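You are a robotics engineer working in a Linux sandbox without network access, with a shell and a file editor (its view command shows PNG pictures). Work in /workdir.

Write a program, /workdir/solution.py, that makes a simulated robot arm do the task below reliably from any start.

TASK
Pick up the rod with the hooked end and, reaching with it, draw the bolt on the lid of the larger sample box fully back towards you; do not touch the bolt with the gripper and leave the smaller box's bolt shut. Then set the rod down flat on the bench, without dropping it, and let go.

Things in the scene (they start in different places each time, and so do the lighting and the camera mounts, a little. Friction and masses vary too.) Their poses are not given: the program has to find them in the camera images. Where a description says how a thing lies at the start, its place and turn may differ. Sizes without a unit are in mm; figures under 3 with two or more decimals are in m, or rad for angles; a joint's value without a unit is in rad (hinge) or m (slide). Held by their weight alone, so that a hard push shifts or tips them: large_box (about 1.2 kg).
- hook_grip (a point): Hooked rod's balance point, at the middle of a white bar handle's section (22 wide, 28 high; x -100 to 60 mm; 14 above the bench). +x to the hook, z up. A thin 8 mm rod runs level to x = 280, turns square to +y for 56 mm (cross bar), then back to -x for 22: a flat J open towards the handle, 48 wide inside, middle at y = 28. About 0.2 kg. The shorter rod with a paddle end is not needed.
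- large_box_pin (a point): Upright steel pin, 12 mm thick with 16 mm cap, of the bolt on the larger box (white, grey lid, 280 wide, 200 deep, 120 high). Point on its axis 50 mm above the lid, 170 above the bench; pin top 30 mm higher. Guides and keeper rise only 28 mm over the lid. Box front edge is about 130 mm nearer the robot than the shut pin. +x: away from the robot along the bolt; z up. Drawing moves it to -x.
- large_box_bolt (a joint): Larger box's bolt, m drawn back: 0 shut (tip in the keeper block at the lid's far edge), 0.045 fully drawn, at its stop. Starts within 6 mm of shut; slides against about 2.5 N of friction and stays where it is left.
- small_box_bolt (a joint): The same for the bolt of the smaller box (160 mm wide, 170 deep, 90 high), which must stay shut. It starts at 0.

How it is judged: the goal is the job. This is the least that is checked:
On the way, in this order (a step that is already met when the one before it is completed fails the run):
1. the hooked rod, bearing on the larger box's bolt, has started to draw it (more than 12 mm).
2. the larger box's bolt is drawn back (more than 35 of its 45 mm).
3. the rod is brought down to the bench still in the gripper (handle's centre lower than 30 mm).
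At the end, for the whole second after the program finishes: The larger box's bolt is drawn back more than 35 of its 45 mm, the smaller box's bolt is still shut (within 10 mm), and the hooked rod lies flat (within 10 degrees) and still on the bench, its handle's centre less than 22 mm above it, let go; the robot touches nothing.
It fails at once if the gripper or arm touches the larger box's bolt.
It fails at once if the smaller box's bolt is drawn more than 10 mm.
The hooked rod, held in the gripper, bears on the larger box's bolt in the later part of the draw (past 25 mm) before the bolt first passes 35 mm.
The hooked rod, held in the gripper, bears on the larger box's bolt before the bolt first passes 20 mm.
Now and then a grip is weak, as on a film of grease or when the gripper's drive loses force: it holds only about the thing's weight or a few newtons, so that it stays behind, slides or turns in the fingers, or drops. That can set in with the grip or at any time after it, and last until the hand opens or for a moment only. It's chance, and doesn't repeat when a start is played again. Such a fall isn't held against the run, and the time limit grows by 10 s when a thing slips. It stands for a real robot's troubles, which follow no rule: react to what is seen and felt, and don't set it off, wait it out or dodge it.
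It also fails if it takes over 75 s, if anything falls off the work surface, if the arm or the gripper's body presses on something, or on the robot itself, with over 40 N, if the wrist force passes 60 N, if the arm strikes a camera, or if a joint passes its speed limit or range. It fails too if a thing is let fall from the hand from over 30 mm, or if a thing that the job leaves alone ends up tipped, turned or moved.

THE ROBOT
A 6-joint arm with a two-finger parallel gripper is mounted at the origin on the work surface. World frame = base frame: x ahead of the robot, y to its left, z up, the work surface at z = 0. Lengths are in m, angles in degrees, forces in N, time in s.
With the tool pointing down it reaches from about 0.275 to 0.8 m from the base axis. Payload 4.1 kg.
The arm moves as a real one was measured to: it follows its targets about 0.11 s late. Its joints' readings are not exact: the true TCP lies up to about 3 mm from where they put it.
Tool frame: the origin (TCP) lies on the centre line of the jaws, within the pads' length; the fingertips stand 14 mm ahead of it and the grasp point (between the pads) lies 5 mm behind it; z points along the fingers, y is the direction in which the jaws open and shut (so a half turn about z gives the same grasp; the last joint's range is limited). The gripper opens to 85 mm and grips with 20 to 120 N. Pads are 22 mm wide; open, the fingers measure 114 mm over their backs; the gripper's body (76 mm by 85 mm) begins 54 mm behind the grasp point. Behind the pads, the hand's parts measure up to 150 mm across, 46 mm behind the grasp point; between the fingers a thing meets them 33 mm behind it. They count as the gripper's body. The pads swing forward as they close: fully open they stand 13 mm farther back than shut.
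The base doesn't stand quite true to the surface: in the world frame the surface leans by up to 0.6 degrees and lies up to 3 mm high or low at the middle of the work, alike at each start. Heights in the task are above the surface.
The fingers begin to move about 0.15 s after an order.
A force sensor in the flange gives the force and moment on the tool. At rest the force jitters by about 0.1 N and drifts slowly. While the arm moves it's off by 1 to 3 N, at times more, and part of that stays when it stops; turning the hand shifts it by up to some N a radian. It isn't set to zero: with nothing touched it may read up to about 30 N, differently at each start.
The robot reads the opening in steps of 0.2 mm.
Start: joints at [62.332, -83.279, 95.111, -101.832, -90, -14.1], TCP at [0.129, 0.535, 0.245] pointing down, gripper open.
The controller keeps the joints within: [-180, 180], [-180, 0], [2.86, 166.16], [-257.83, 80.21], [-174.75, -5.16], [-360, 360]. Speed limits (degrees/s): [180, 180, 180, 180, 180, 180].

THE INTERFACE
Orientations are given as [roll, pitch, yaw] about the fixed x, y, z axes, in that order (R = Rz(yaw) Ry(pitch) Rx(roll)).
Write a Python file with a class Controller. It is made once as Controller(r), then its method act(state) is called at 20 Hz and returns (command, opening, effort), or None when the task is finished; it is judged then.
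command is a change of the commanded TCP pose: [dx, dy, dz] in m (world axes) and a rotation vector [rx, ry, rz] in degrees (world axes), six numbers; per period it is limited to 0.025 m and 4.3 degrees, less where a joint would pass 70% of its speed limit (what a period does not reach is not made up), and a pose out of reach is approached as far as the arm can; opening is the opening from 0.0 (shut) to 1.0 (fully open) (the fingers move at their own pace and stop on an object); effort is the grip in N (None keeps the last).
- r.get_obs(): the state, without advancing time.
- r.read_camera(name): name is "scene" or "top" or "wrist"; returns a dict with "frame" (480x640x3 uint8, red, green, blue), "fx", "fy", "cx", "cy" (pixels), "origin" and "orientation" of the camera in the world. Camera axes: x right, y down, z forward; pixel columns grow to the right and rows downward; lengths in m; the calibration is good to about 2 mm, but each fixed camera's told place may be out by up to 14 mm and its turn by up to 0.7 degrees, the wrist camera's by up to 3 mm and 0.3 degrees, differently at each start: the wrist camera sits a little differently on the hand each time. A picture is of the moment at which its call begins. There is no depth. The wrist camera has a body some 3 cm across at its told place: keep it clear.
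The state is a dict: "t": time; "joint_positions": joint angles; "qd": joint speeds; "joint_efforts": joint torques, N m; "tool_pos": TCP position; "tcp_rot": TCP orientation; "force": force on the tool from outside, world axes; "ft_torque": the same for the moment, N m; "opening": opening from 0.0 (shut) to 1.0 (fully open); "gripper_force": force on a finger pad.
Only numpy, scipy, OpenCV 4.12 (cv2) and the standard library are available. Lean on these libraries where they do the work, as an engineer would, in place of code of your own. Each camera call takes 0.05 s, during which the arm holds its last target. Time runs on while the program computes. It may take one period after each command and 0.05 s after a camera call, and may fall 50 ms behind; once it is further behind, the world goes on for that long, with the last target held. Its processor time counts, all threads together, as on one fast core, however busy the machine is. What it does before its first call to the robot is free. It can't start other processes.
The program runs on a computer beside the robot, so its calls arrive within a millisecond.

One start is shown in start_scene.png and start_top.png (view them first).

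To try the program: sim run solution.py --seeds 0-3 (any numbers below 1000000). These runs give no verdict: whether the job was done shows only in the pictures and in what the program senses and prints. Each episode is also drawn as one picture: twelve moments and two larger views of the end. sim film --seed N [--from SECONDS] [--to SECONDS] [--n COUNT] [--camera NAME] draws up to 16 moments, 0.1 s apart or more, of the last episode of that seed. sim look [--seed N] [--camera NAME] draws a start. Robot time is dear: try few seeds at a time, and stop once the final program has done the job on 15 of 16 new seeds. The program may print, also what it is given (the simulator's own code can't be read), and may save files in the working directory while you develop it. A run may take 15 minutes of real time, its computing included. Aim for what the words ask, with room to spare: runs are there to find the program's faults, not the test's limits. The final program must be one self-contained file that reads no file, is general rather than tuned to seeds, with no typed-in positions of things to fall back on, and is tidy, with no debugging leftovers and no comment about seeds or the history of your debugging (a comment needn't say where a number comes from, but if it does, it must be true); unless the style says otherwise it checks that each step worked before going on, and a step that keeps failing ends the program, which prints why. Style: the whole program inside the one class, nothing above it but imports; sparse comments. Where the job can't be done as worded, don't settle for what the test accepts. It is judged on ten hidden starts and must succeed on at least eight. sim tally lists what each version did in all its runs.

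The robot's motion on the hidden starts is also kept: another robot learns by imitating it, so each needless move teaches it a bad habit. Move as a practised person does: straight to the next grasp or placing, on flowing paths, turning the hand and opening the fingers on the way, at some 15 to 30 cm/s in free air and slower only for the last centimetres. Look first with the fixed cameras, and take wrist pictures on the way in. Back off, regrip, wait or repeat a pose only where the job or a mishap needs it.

View /workdir/start_scene.png

View /workdir/start_top.png

```bash
cd /workdir; ls -la; sim --help; sim run --help; sim look --help; sim film --help; nproc; python3 -V
```

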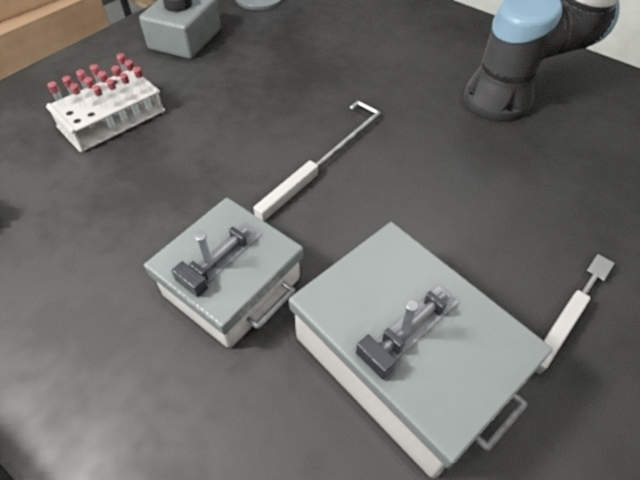

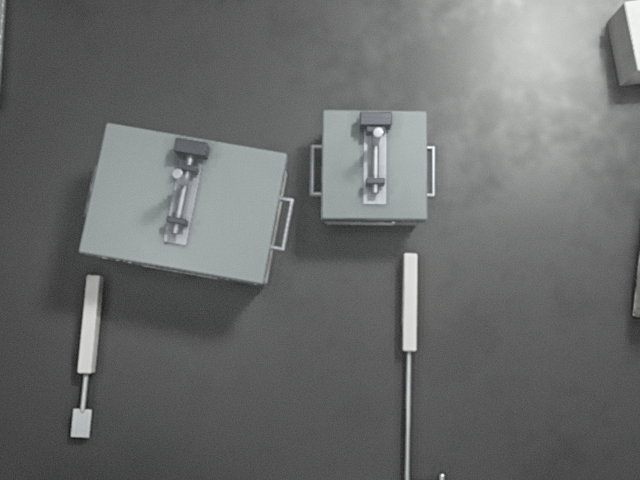

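```text
total 764
drwxr-xr-x  3 agent agent   4096 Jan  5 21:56 .
drwxr-xr-x 23 root  root    4096 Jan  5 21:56 ..
drwxr-xr-x  2 agent agent   4096 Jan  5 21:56 pics
-rw-r--r--  1 agent agent 383918 Jan  1  1970 start_scene.png
-rw-r--r--  1 agent agent 381509 Jan  1  1970 start_top.png
usage: sim [-h] {run,look,film,tally} ...

positional arguments:
  {run,look,film,tally}

options:
  -h, --help            show this help message and exit
usage: sim run [-h] [--seeds SEEDS] [--film] program

positional arguments:
  program

options:
  -h, --help     show this help message and exit
  --seeds SEEDS
  --film
usage: sim look [-h] [--seed SEED] [--camera CAMERA]

options:
  -h, --help       show this help message and exit
  --seed SEED
  --camera CAMERA
usage: sim film [-h] [--seed SEED] [--from START] [--to STOP] [--n N]
                [--camera CAMERA]

options:
  -h, --help       show this help message and exit
  --seed SEED
  --from START
  --to STOP
  --n N
  --camera CAMERA
4
Python 3.13.15
```

```bash
cd /workdir; for s in 0 1 2 3 4 5 6 7; do sim look --seed $s --camera top; sim look --seed $s --camera scene; done; sim look --seed 0 --camera wrist; ls pics; sim tally
```

```text
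picture: /workdir/pics/look_1.png
picture: /workdir/pics/look_2.png
picture: /workdir/pics/look_3.png
picture: /workdir/pics/look_4.png
picture: /workdir/pics/look_5.png
picture: /workdir/pics/look_6.png
picture: /workdir/pics/look_7.png
picture: /workdir/pics/look_8.png
picture: /workdir/pics/look_9.png
picture: /workdir/pics/look_10.png
picture: /workdir/pics/look_11.png
picture: /workdir/pics/look_12.png
picture: /workdir/pics/look_13.png
picture: /workdir/pics/look_14.png
picture: /workdir/pics/look_15.png
picture: /workdir/pics/look_16.png
picture: /workdir/pics/look_17.png
look_1.png
look_10.png
look_11.png
look_12.png
look_13.png
look_14.png
look_15.png
look_16.png
look_17.png
look_2.png
look_3.png
look_4.png
look_5.png
look_6.png
look_7.png
look_8.png
look_9.png
no runs yet
```

```bash
cd /workdir; cat > mont.py <<E
import sys,cv2,numpy as np
out,n=sys.argv[1],int(sys.argv[2]); im=[cv2.imread(f) for f in sys.argv[3:]]
print(im[0].shape)
while len(im)%n: im.append(im[0]*0)
cv2.imwrite(out,np.vstack([np.hstack(im[i:i+n]) for i in range(0,len(im),n)]))
E
python3 mont.py a.png 3 pics/look_{1,3,5,7,9,11,13,15,17}.png; python3 mont.py b.png 3 pics/look_{2,4,6,8,10,12,14,16}.png
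```

View /workdir/a.png

View /workdir/b.png

```text
(480, 640, 3)
(480, 640, 3)
```

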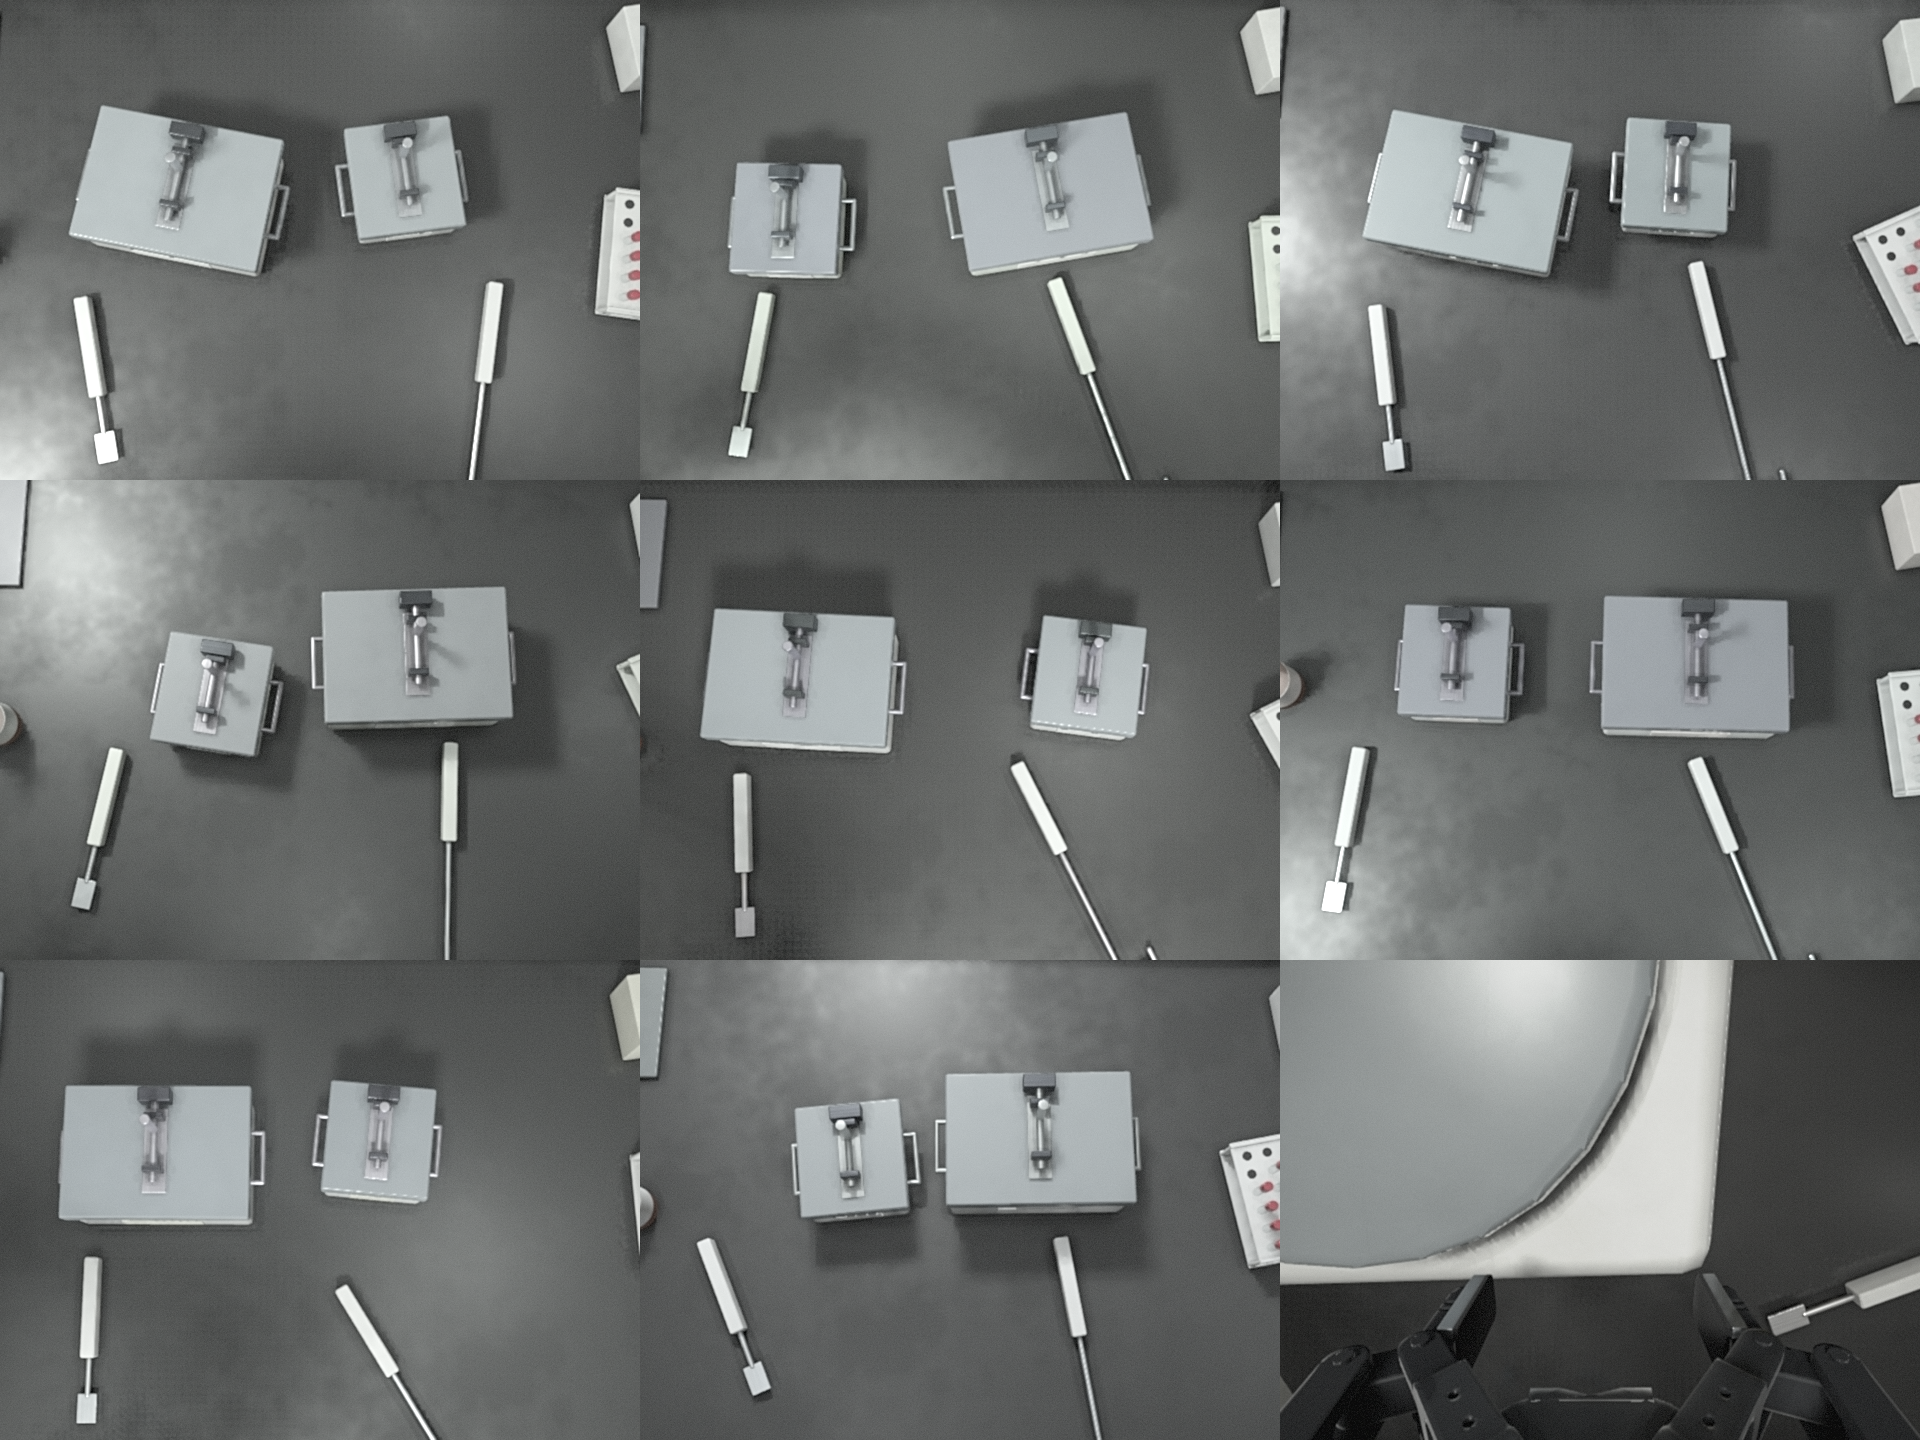

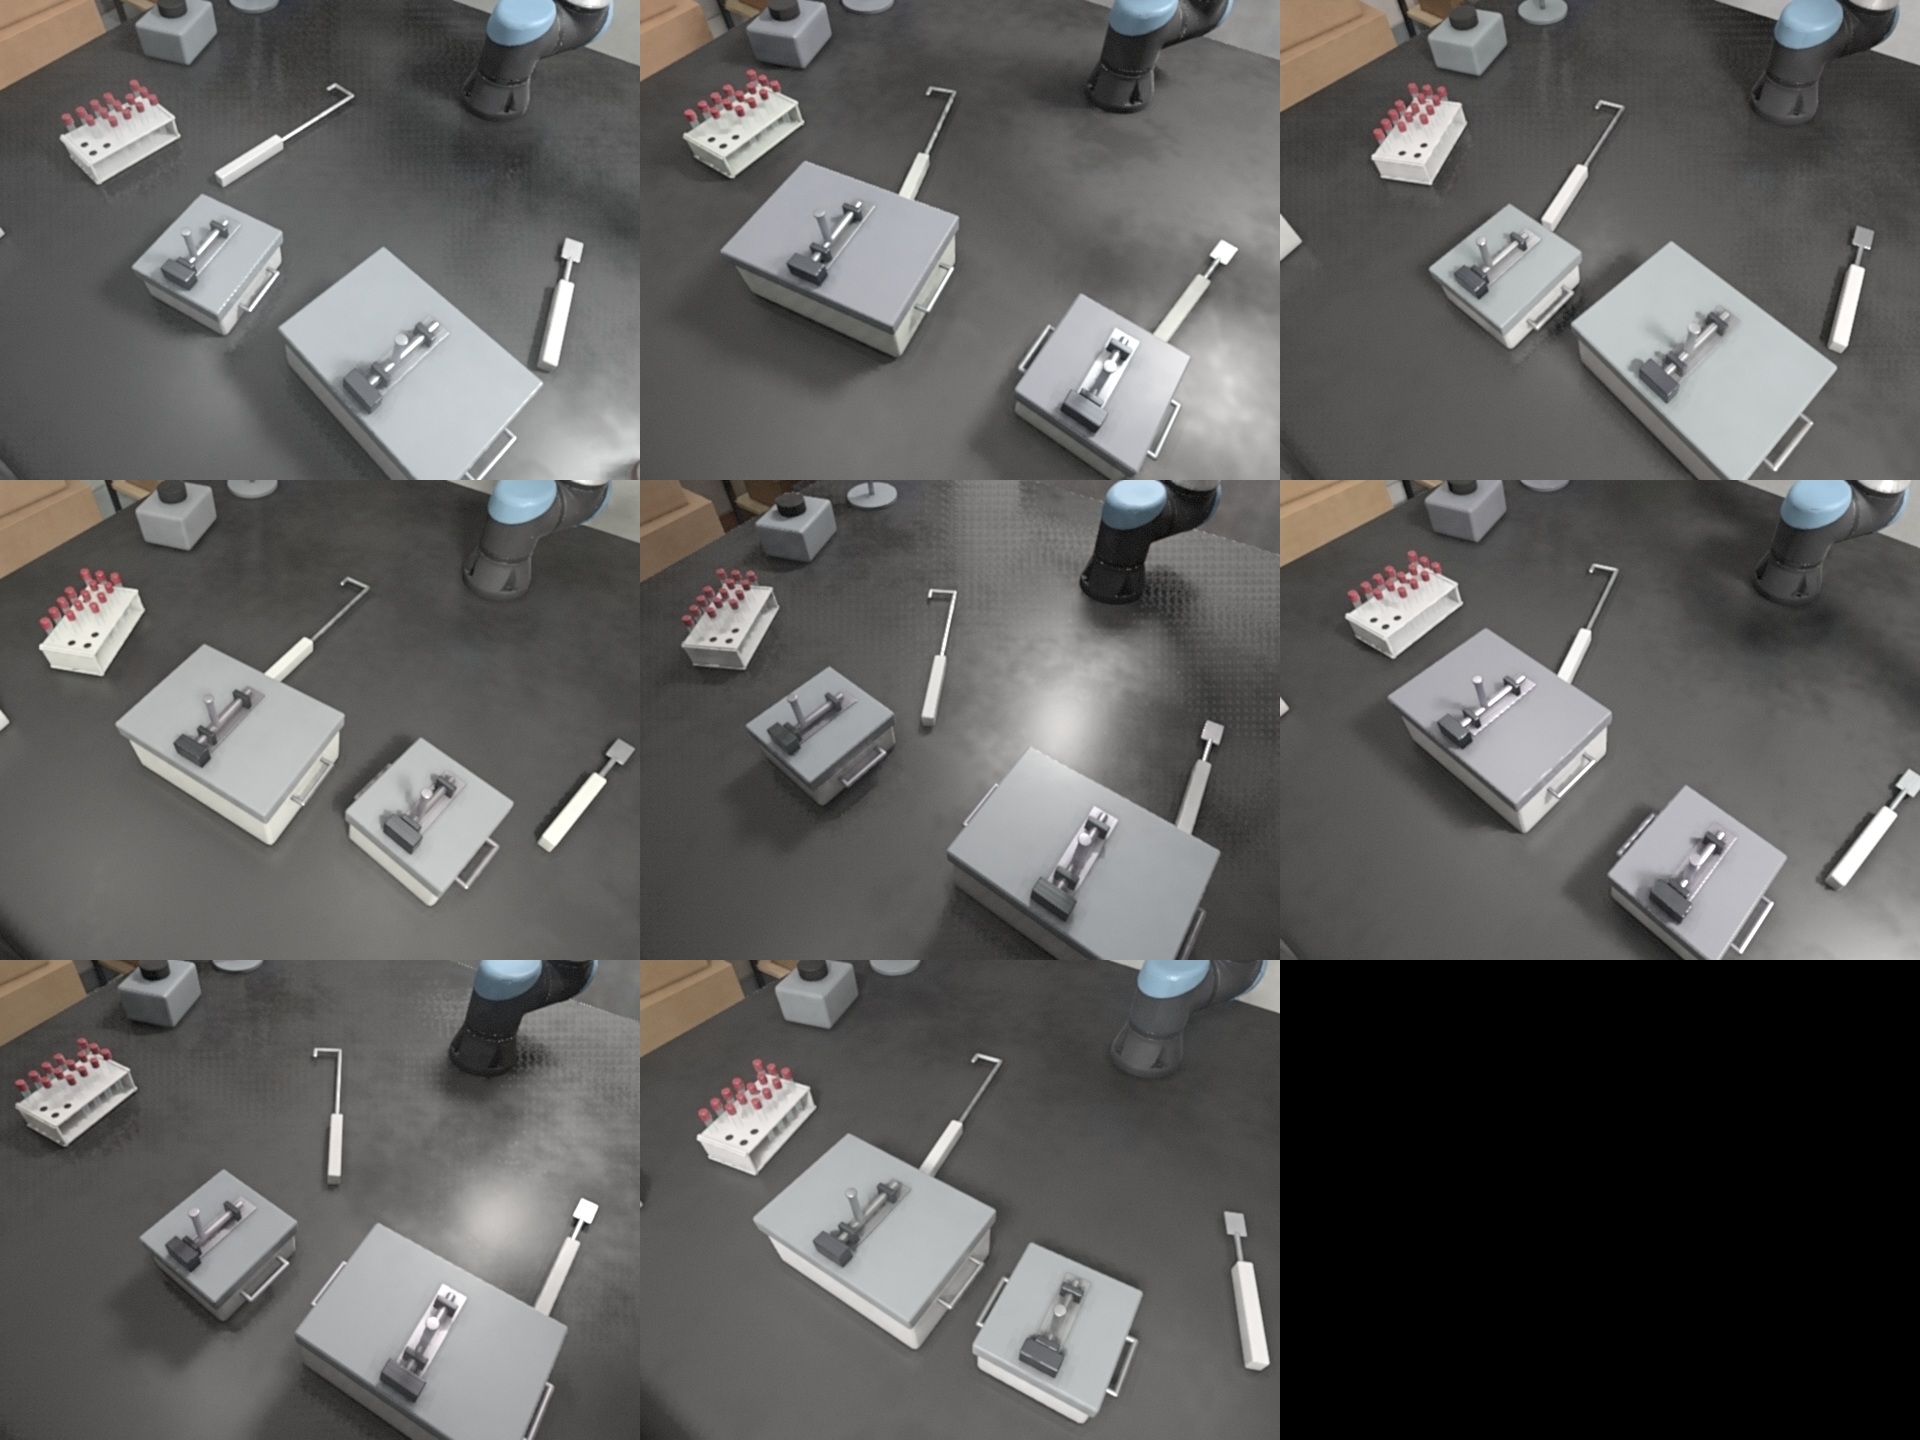

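```bash
cd /workdir; mkdir -p data; cat > grab.py <<E
import pickle,os,numpy as np
class Controller:
    def __init__(s,r):
        d={n:r.read_camera(n) for n in('top','scene','wrist')}; d['obs']=r.get_obs()
        tag='%08d'%(abs(d['top']['origin'][0])*1e8)
        pickle.dump(d,open('/workdir/data/s_%s.pkl'%tag,'wb'))
        print(tag)
        for n in('top','scene','wrist'): print(n,{k:np.round(v,4).tolist() for k,v in d[n].items() if k!='frame'})
        print(d['obs'])
    def act(s,st): return None
E
sim run grab.py --seeds 0-7; ls data
```

```text
seed 0: ran (1.45 s)
  peaks (forces smoothed over 0.04 s; joint_speed as a share of its limit): {'wrist_N': 0.02, 'joint_speed': 0.0}
  printed:
    46448281
    top {'fx': 761.5421, 'fy': 761.5421, 'cx': 324.6585, 'cy': 243.3504, 'origin': [0.4645, -0.0413, 1.2515], 'orientation': [-171.5209, 0.0514, -90.7449]}
    scene {'fx': 499.3799, 'fy': 499.3799, 'cx': 323.2671, 'cy': 237.2656, 'origin': [0.9967, 0.2446, 0.7455], 'orientation': [-143.1505, -1.0596, 126.6976]}
    wrist {'fx': 344.3882, 'fy': 344.3882, 'cx': 320.5346, 'cy': 243.2515, 'origin': [0.1524, 0.6122, 0.3721], 'orientation': [161.5266, -0.0138, -13.5666]}
    {'t': 0.15, 'joint_positions': array([  62.33184935,  -83.27941552,   95.11076481, -101.83155975,
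            -90.00021046,  -14.10026216]), 'qd': array([-0.01815045, -0.01340504,  0.02629843,  0.02619147, -0.01221995,
            0.02405398]), 'joint_efforts': array([-1.58772000e-01, -2.80494368e+01, -2.26844971e+01, -2.52248657e+00,
           -9.07775034e-03, -4.52906765e-03]), 'tool_pos': array([0.12901221, 0.53463779, 0.24530766]), 'tcp_rot': array([ 1.79999745e+02, -1.52846263e-04,  7.64321115e+01]), 'force': array([  6.02745844,  11.72072636, -19.55405368]), 'ft_torque': array([ 0.30595341, -0.37574223, -0.1241655 ]), 'gripper_force': 0.0, 'opening': 1.0002810304449647}
seed 1: ran (1.45 s)
  peaks (forces smoothed over 0.04 s; joint_speed as a share of its limit): {'wrist_N': 0.02, 'joint_speed': 0.0}
  printed:
    43716226
    top {'fx': 761.5421, 'fy': 761.5421, 'cx': 324.6585, 'cy': 243.3504, 'origin': [0.4372, -0.0277, 1.2664], 'orientation': [-170.9895, 0.6498, -91.1294]}
    scene {'fx': 499.3799, 'fy': 499.3799, 'cx': 323.2671, 'cy': 237.2656, 'origin': [1.0027, 0.2256, 0.6994], 'orientation': [-142.8116, -0.7246, 123.4969]}
    wrist {'fx': 344.3882, 'fy': 344.3882, 'cx': 320.5346, 'cy': 243.2515, 'origin': [0.1524, 0.6122, 0.3721], 'orientation': [161.5266, -0.0138, -13.5666]}
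    {'t': 0.15, 'joint_positions': array([  62.33184935,  -83.27941552,   95.11076481, -101.83155975,
            -90.00021046,  -14.10026216]), 'qd': array([-0.02921208,  0.02513895, -0.00882396,  0.01693273, -0.01571458,
           -0.01974098]), 'joint_efforts': array([-1.73142226e-01, -2.80550614e+01, -2.26829653e+01, -2.53361417e+00,
           -8.80972257e-03, -1.87568427e-04]), 'tool_pos': array([0.12901221, 0.53463779, 0.24530766]), 'tcp_rot': array([ 1.79999745e+02, -1.52846263e-04,  7.64321115e+01]), 'force': array([  1.82659486, -11.10371188,  -5.00048788]), 'ft_torque': array([-0.12525661,  0.03092909, -0.11105855]), 'gripper_force': 0.0, 'opening': 1.0002810304449647}
seed 2: ran (1.45 s)
  peaks (forces smoothed over 0.04 s; joint_speed as a share of its limit): {'wrist_N': 0.02, 'joint_speed': 0.0}
  printed:
    45568133
    top {'fx': 761.5421, 'fy': 761.5421, 'cx': 324.6585, 'cy': 243.3504, 'origin': [0.4557, -0.0146, 1.2806], 'orientation': [-171.0701, -1.3147, -89.2394]}
    scene {'fx': 499.3799, 'fy': 499.3799, 'cx': 323.2671, 'cy': 237.2656, 'origin': [1.0133, 0.2572, 0.7233], 'orientation': [-142.0872, 0.2543, 126.8291]}
    wrist {'fx': 344.3882, 'fy': 344.3882, 'cx': 320.5346, 'cy': 243.2515, 'origin': [0.1524, 0.6122, 0.3721], 'orientation': [161.5266, -0.0138, -13.5666]}
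    {'t': 0.15, 'joint_positions': array([  62.3325369 ,  -83.27941552,   95.11076481, -101.83155975,
            -90.00021046,  -14.1009497 ]), 'qd': array([-0.04218755,  0.00212861,  0.03320082, -0.00317838,  0.02921729,
            0.00065677]), 'joint_efforts': array([-1.71545035e-01, -2.80442709e+01, -2.26753245e+01, -2.52310179e+00,
           -1.69283369e-02, -4.37946367e-03]), 'tool_pos': array([0.12900579, 0.53463934, 0.24530766]), 'tcp_rot': array([ 1.79999745e+02, -1.52843198e-04,  7.64334866e+01]), 'force': array([ -0.51343627,  -4.23565527, -16.67689264]), 'ft_torque': array([ 0.11534422,  0.24722116, -0.06316095]), 'gripper_force': 0.0, 'opening': 1.0002810304449647}
seed 3: ran (1.45 s)
  peaks (forces smoothed over 0.04 s; joint_speed as a share of its limit): {'wrist_N': 0.02, 'joint_speed': 0.0}
  printed:
    46777572
    top {'fx': 761.5421, 'fy': 761.5421, 'cx': 324.6585, 'cy': 243.3504, 'origin': [0.4678, -0.0309, 1.2797], 'orientation': [-172.9883, 0.2891, -88.652]}
    scene {'fx': 499.3799, 'fy': 499.3799, 'cx': 323.2671, 'cy': 237.2656, 'origin': [1.0151, 0.2436, 0.7251], 'orientation': [-142.5319, 0.201, 125.9101]}
    wrist {'fx': 344.3882, 'fy': 344.3882, 'cx': 320.5346, 'cy': 243.2515, 'origin': [0.1524, 0.6122, 0.3721], 'orientation': [161.5266, -0.0138, -13.5666]}
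    {'t': 0.15, 'joint_positions': array([  62.33184935,  -83.27941552,   95.11076481, -101.83155975,
            -90.00021046,  -14.10026216]), 'qd': array([-0.02682641, -0.02944976,  0.02623971,  0.02576618,  0.01440972,
            0.01066058]), 'joint_efforts': array([-1.66906620e-01, -2.80462575e+01, -2.26908747e+01, -2.51331892e+00,
           -5.28671171e-03,  7.50507597e-03]), 'tool_pos': array([0.12901221, 0.53463779, 0.24530766]), 'tcp_rot': array([ 1.79999745e+02, -1.52846263e-04,  7.64321115e+01]), 'force': array([ 5.52672867, -0.08529711,  0.4238384 ]), 'ft_torque': array([ 0.00451907, -0.06694488, -0.0452047 ]), 'gripper_force': 0.0, 'opening': 1.0002810304449647}
seed 4: ran (1.45 s)
  peaks (forces smoothed over 0.04 s; joint_speed as a share of its limit): {'wrist_N': 0.02, 'joint_speed': 0.0}
  printed:
    43985820
    top {'fx': 761.5421, 'fy': 761.5421, 'cx': 324.6585, 'cy': 243.3504, 'origin': [0.4399, -0.042, 1.2662], 'orientation': [-170.8929, 0.9865, -89.628]}
    scene {'fx': 499.3799, 'fy': 499.3799, 'cx': 323.2671, 'cy': 237.2656, 'origin': [1.0119, 0.2662, 0.7317], 'orientation': [-140.7943, -0.1112, 124.2572]}
    wrist {'fx': 344.3882, 'fy': 344.3882, 'cx': 320.5346, 'cy': 243.2515, 'origin': [0.1524, 0.6122, 0.3721], 'orientation': [161.5266, -0.0138, -13.5666]}
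    {'t': 0.15, 'joint_positions': array([  62.33184935,  -83.27941552,   95.11076481, -101.83155975,
            -90.00021046,  -14.10026216]), 'qd': array([-0.00903754, -0.02914617, -0.01088813,  0.02277619, -0.00394594,
            0.00051628]), 'joint_efforts': array([-1.68863481e-01, -2.80607771e+01, -2.26819196e+01, -2.52673192e+00,
           -1.73621093e-03, -8.55881472e-03]), 'tool_pos': array([0.12901221, 0.53463779, 0.24530766]), 'tcp_rot': array([ 1.79999745e+02, -1.52846263e-04,  7.64321115e+01]), 'force': array([-13.57568261,  -1.17649559,  -3.99142619]), 'ft_torque': array([ 0.00240569,  0.43321931, -0.1502809 ]), 'gripper_force': 0.0, 'opening': 1.0002810304449647}
seed 5: ran (1.45 s)
  peaks (forces smoothed over 0.04 s; joint_speed as a share of its limit): {'wrist_N': 0.02, 'joint_speed': 0.0}
  printed:
    45121497
    top {'fx': 761.5421, 'fy': 761.5421, 'cx': 324.6585, 'cy': 243.3504, 'origin': [0.4512, -0.0185, 1.2562], 'orientation': [-171.6497, -0.8431, -91.2255]}
    scene {'fx': 499.3799, 'fy': 499.3799, 'cx': 323.2671, 'cy': 237.2656, 'origin': [1.0067, 0.2374, 0.728], 'orientation': [-142.657, -1.0545, 128.3306]}
    wrist {'fx': 344.3882, 'fy': 344.3882, 'cx': 320.5346, 'cy': 243.2515, 'origin': [0.1524, 0.6122, 0.3721], 'orientation': [161.5266, -0.0138, -13.5666]}
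    {'t': 0.15, 'joint_positions': array([  62.33184935,  -83.27941552,   95.11076481, -101.83155975,
            -90.00021046,  -14.10026216]), 'qd': array([-0.010798  ,  0.00717906,  0.03444546,  0.04762403, -0.02190465,
           -0.00146454]), 'joint_efforts': array([-1.68178620e-01, -2.80572605e+01, -2.26890681e+01, -2.51775041e+00,
           -1.01336287e-02, -8.57336558e-03]), 'tool_pos': array([0.12901221, 0.53463779, 0.24530766]), 'tcp_rot': array([ 1.79999745e+02, -1.52846263e-04,  7.64321115e+01]), 'force': array([  2.54261674, -13.86244868,  -2.56706394]), 'ft_torque': array([-0.80434861, -0.26755615,  0.55928197]), 'gripper_force': 0.0, 'opening': 1.0002810304449647}
seed 6: ran (1.45 s)
  peaks (forces smoothed over 0.04 s; joint_speed as a share of its limit): {'wrist_N': 0.02, 'joint_speed': 0.0}
  printed:
    47488740
    top {'fx': 761.5421, 'fy': 761.5421, 'cx': 324.6585, 'cy': 243.3504, 'origin': [0.4749, -0.0425, 1.2642], 'orientation': [-172.2559, -0.2951, -89.094]}
    scene {'fx': 499.3799, 'fy': 499.3799, 'cx': 323.2671, 'cy': 237.2656, 'origin': [1.0002, 0.2455, 0.7369], 'orientation': [-143.5344, -0.2782, 125.2473]}
    wrist {'fx': 344.3882, 'fy': 344.3882, 'cx': 320.5346, 'cy': 243.2515, 'origin': [0.1524, 0.6122, 0.3721], 'orientation': [161.5266, -0.0138, -13.5666]}
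    {'t': 0.15, 'joint_positions': array([  62.33184935,  -83.27941552,   95.11145236, -101.83155975,
            -90.00021046,  -14.10026216]), 'qd': array([-0.01740472,  0.03440669, -0.01540286,  0.02043789,  0.0052213 ,
           -0.00299235]), 'joint_efforts': array([-1.72174763e-01, -2.80280720e+01, -2.26783889e+01, -2.52675291e+00,
           -1.14538385e-02,  8.92026517e-03]), 'tool_pos': array([0.12901031, 0.53463418, 0.24530186]), 'tcp_rot': array([1.79999912e+02, 5.13987848e-04, 7.64321115e+01]), 'force': array([-6.00348225, 15.51086462,  1.62500899]), 'ft_torque': array([0.40560302, 0.13836913, 0.17787174]), 'gripper_force': 0.0, 'opening': 1.0002810304449647}
seed 7: ran (1.45 s)
  peaks (forces smoothed over 0.04 s; joint_speed as a share of its limit): {'wrist_N': 0.02, 'joint_speed': 0.0}
  printed:
    43187236
    top {'fx': 761.5421, 'fy': 761.5421, 'cx': 324.6585, 'cy': 243.3504, 'origin': [0.4319, -0.0413, 1.2525], 'orientation': [-170.3395, 0.8144, -88.099]}
    scene {'fx': 499.3799, 'fy': 499.3799, 'cx': 323.2671, 'cy': 237.2656, 'origin': [0.9885, 0.2341, 0.7015], 'orientation': [-142.1677, 0.3105, 125.8759]}
    wrist {'fx': 344.3882, 'fy': 344.3882, 'cx': 320.5346, 'cy': 243.2515, 'origin': [0.1524, 0.6122, 0.3721], 'orientation': [161.5266, -0.0138, -13.5666]}
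    {'t': 0.15, 'joint_positions': array([  62.33184935,  -83.27941552,   95.11076481, -101.83155975,
            -90.00021046,  -14.10026216]), 'qd': array([-0.00344671, -0.03950868,  0.03272581,  0.02562861, -0.01030119,
           -0.00612667]), 'joint_efforts': array([-1.67392980e-01, -2.80523476e+01, -2.26881856e+01, -2.53190931e+00,
           -7.95564931e-03, -7.08607448e-03]), 'tool_pos': array([0.12901221, 0.53463779, 0.24530766]), 'tcp_rot': array([ 1.79999745e+02, -1.52846263e-04,  7.64321115e+01]), 'force': array([  3.19007996, -10.94341125,   1.06946825]), 'ft_torque': array([-0.23412862, -0.06320636,  0.03560662]), 'gripper_force': 0.0, 'opening': 1.0002810304449647}
8 run
s_43187236.pkl
s_43716226.pkl
s_43985820.pkl
s_45121497.pkl
s_45568133.pkl
s_46448281.pkl
s_46777572.pkl
s_47488740.pkl
```

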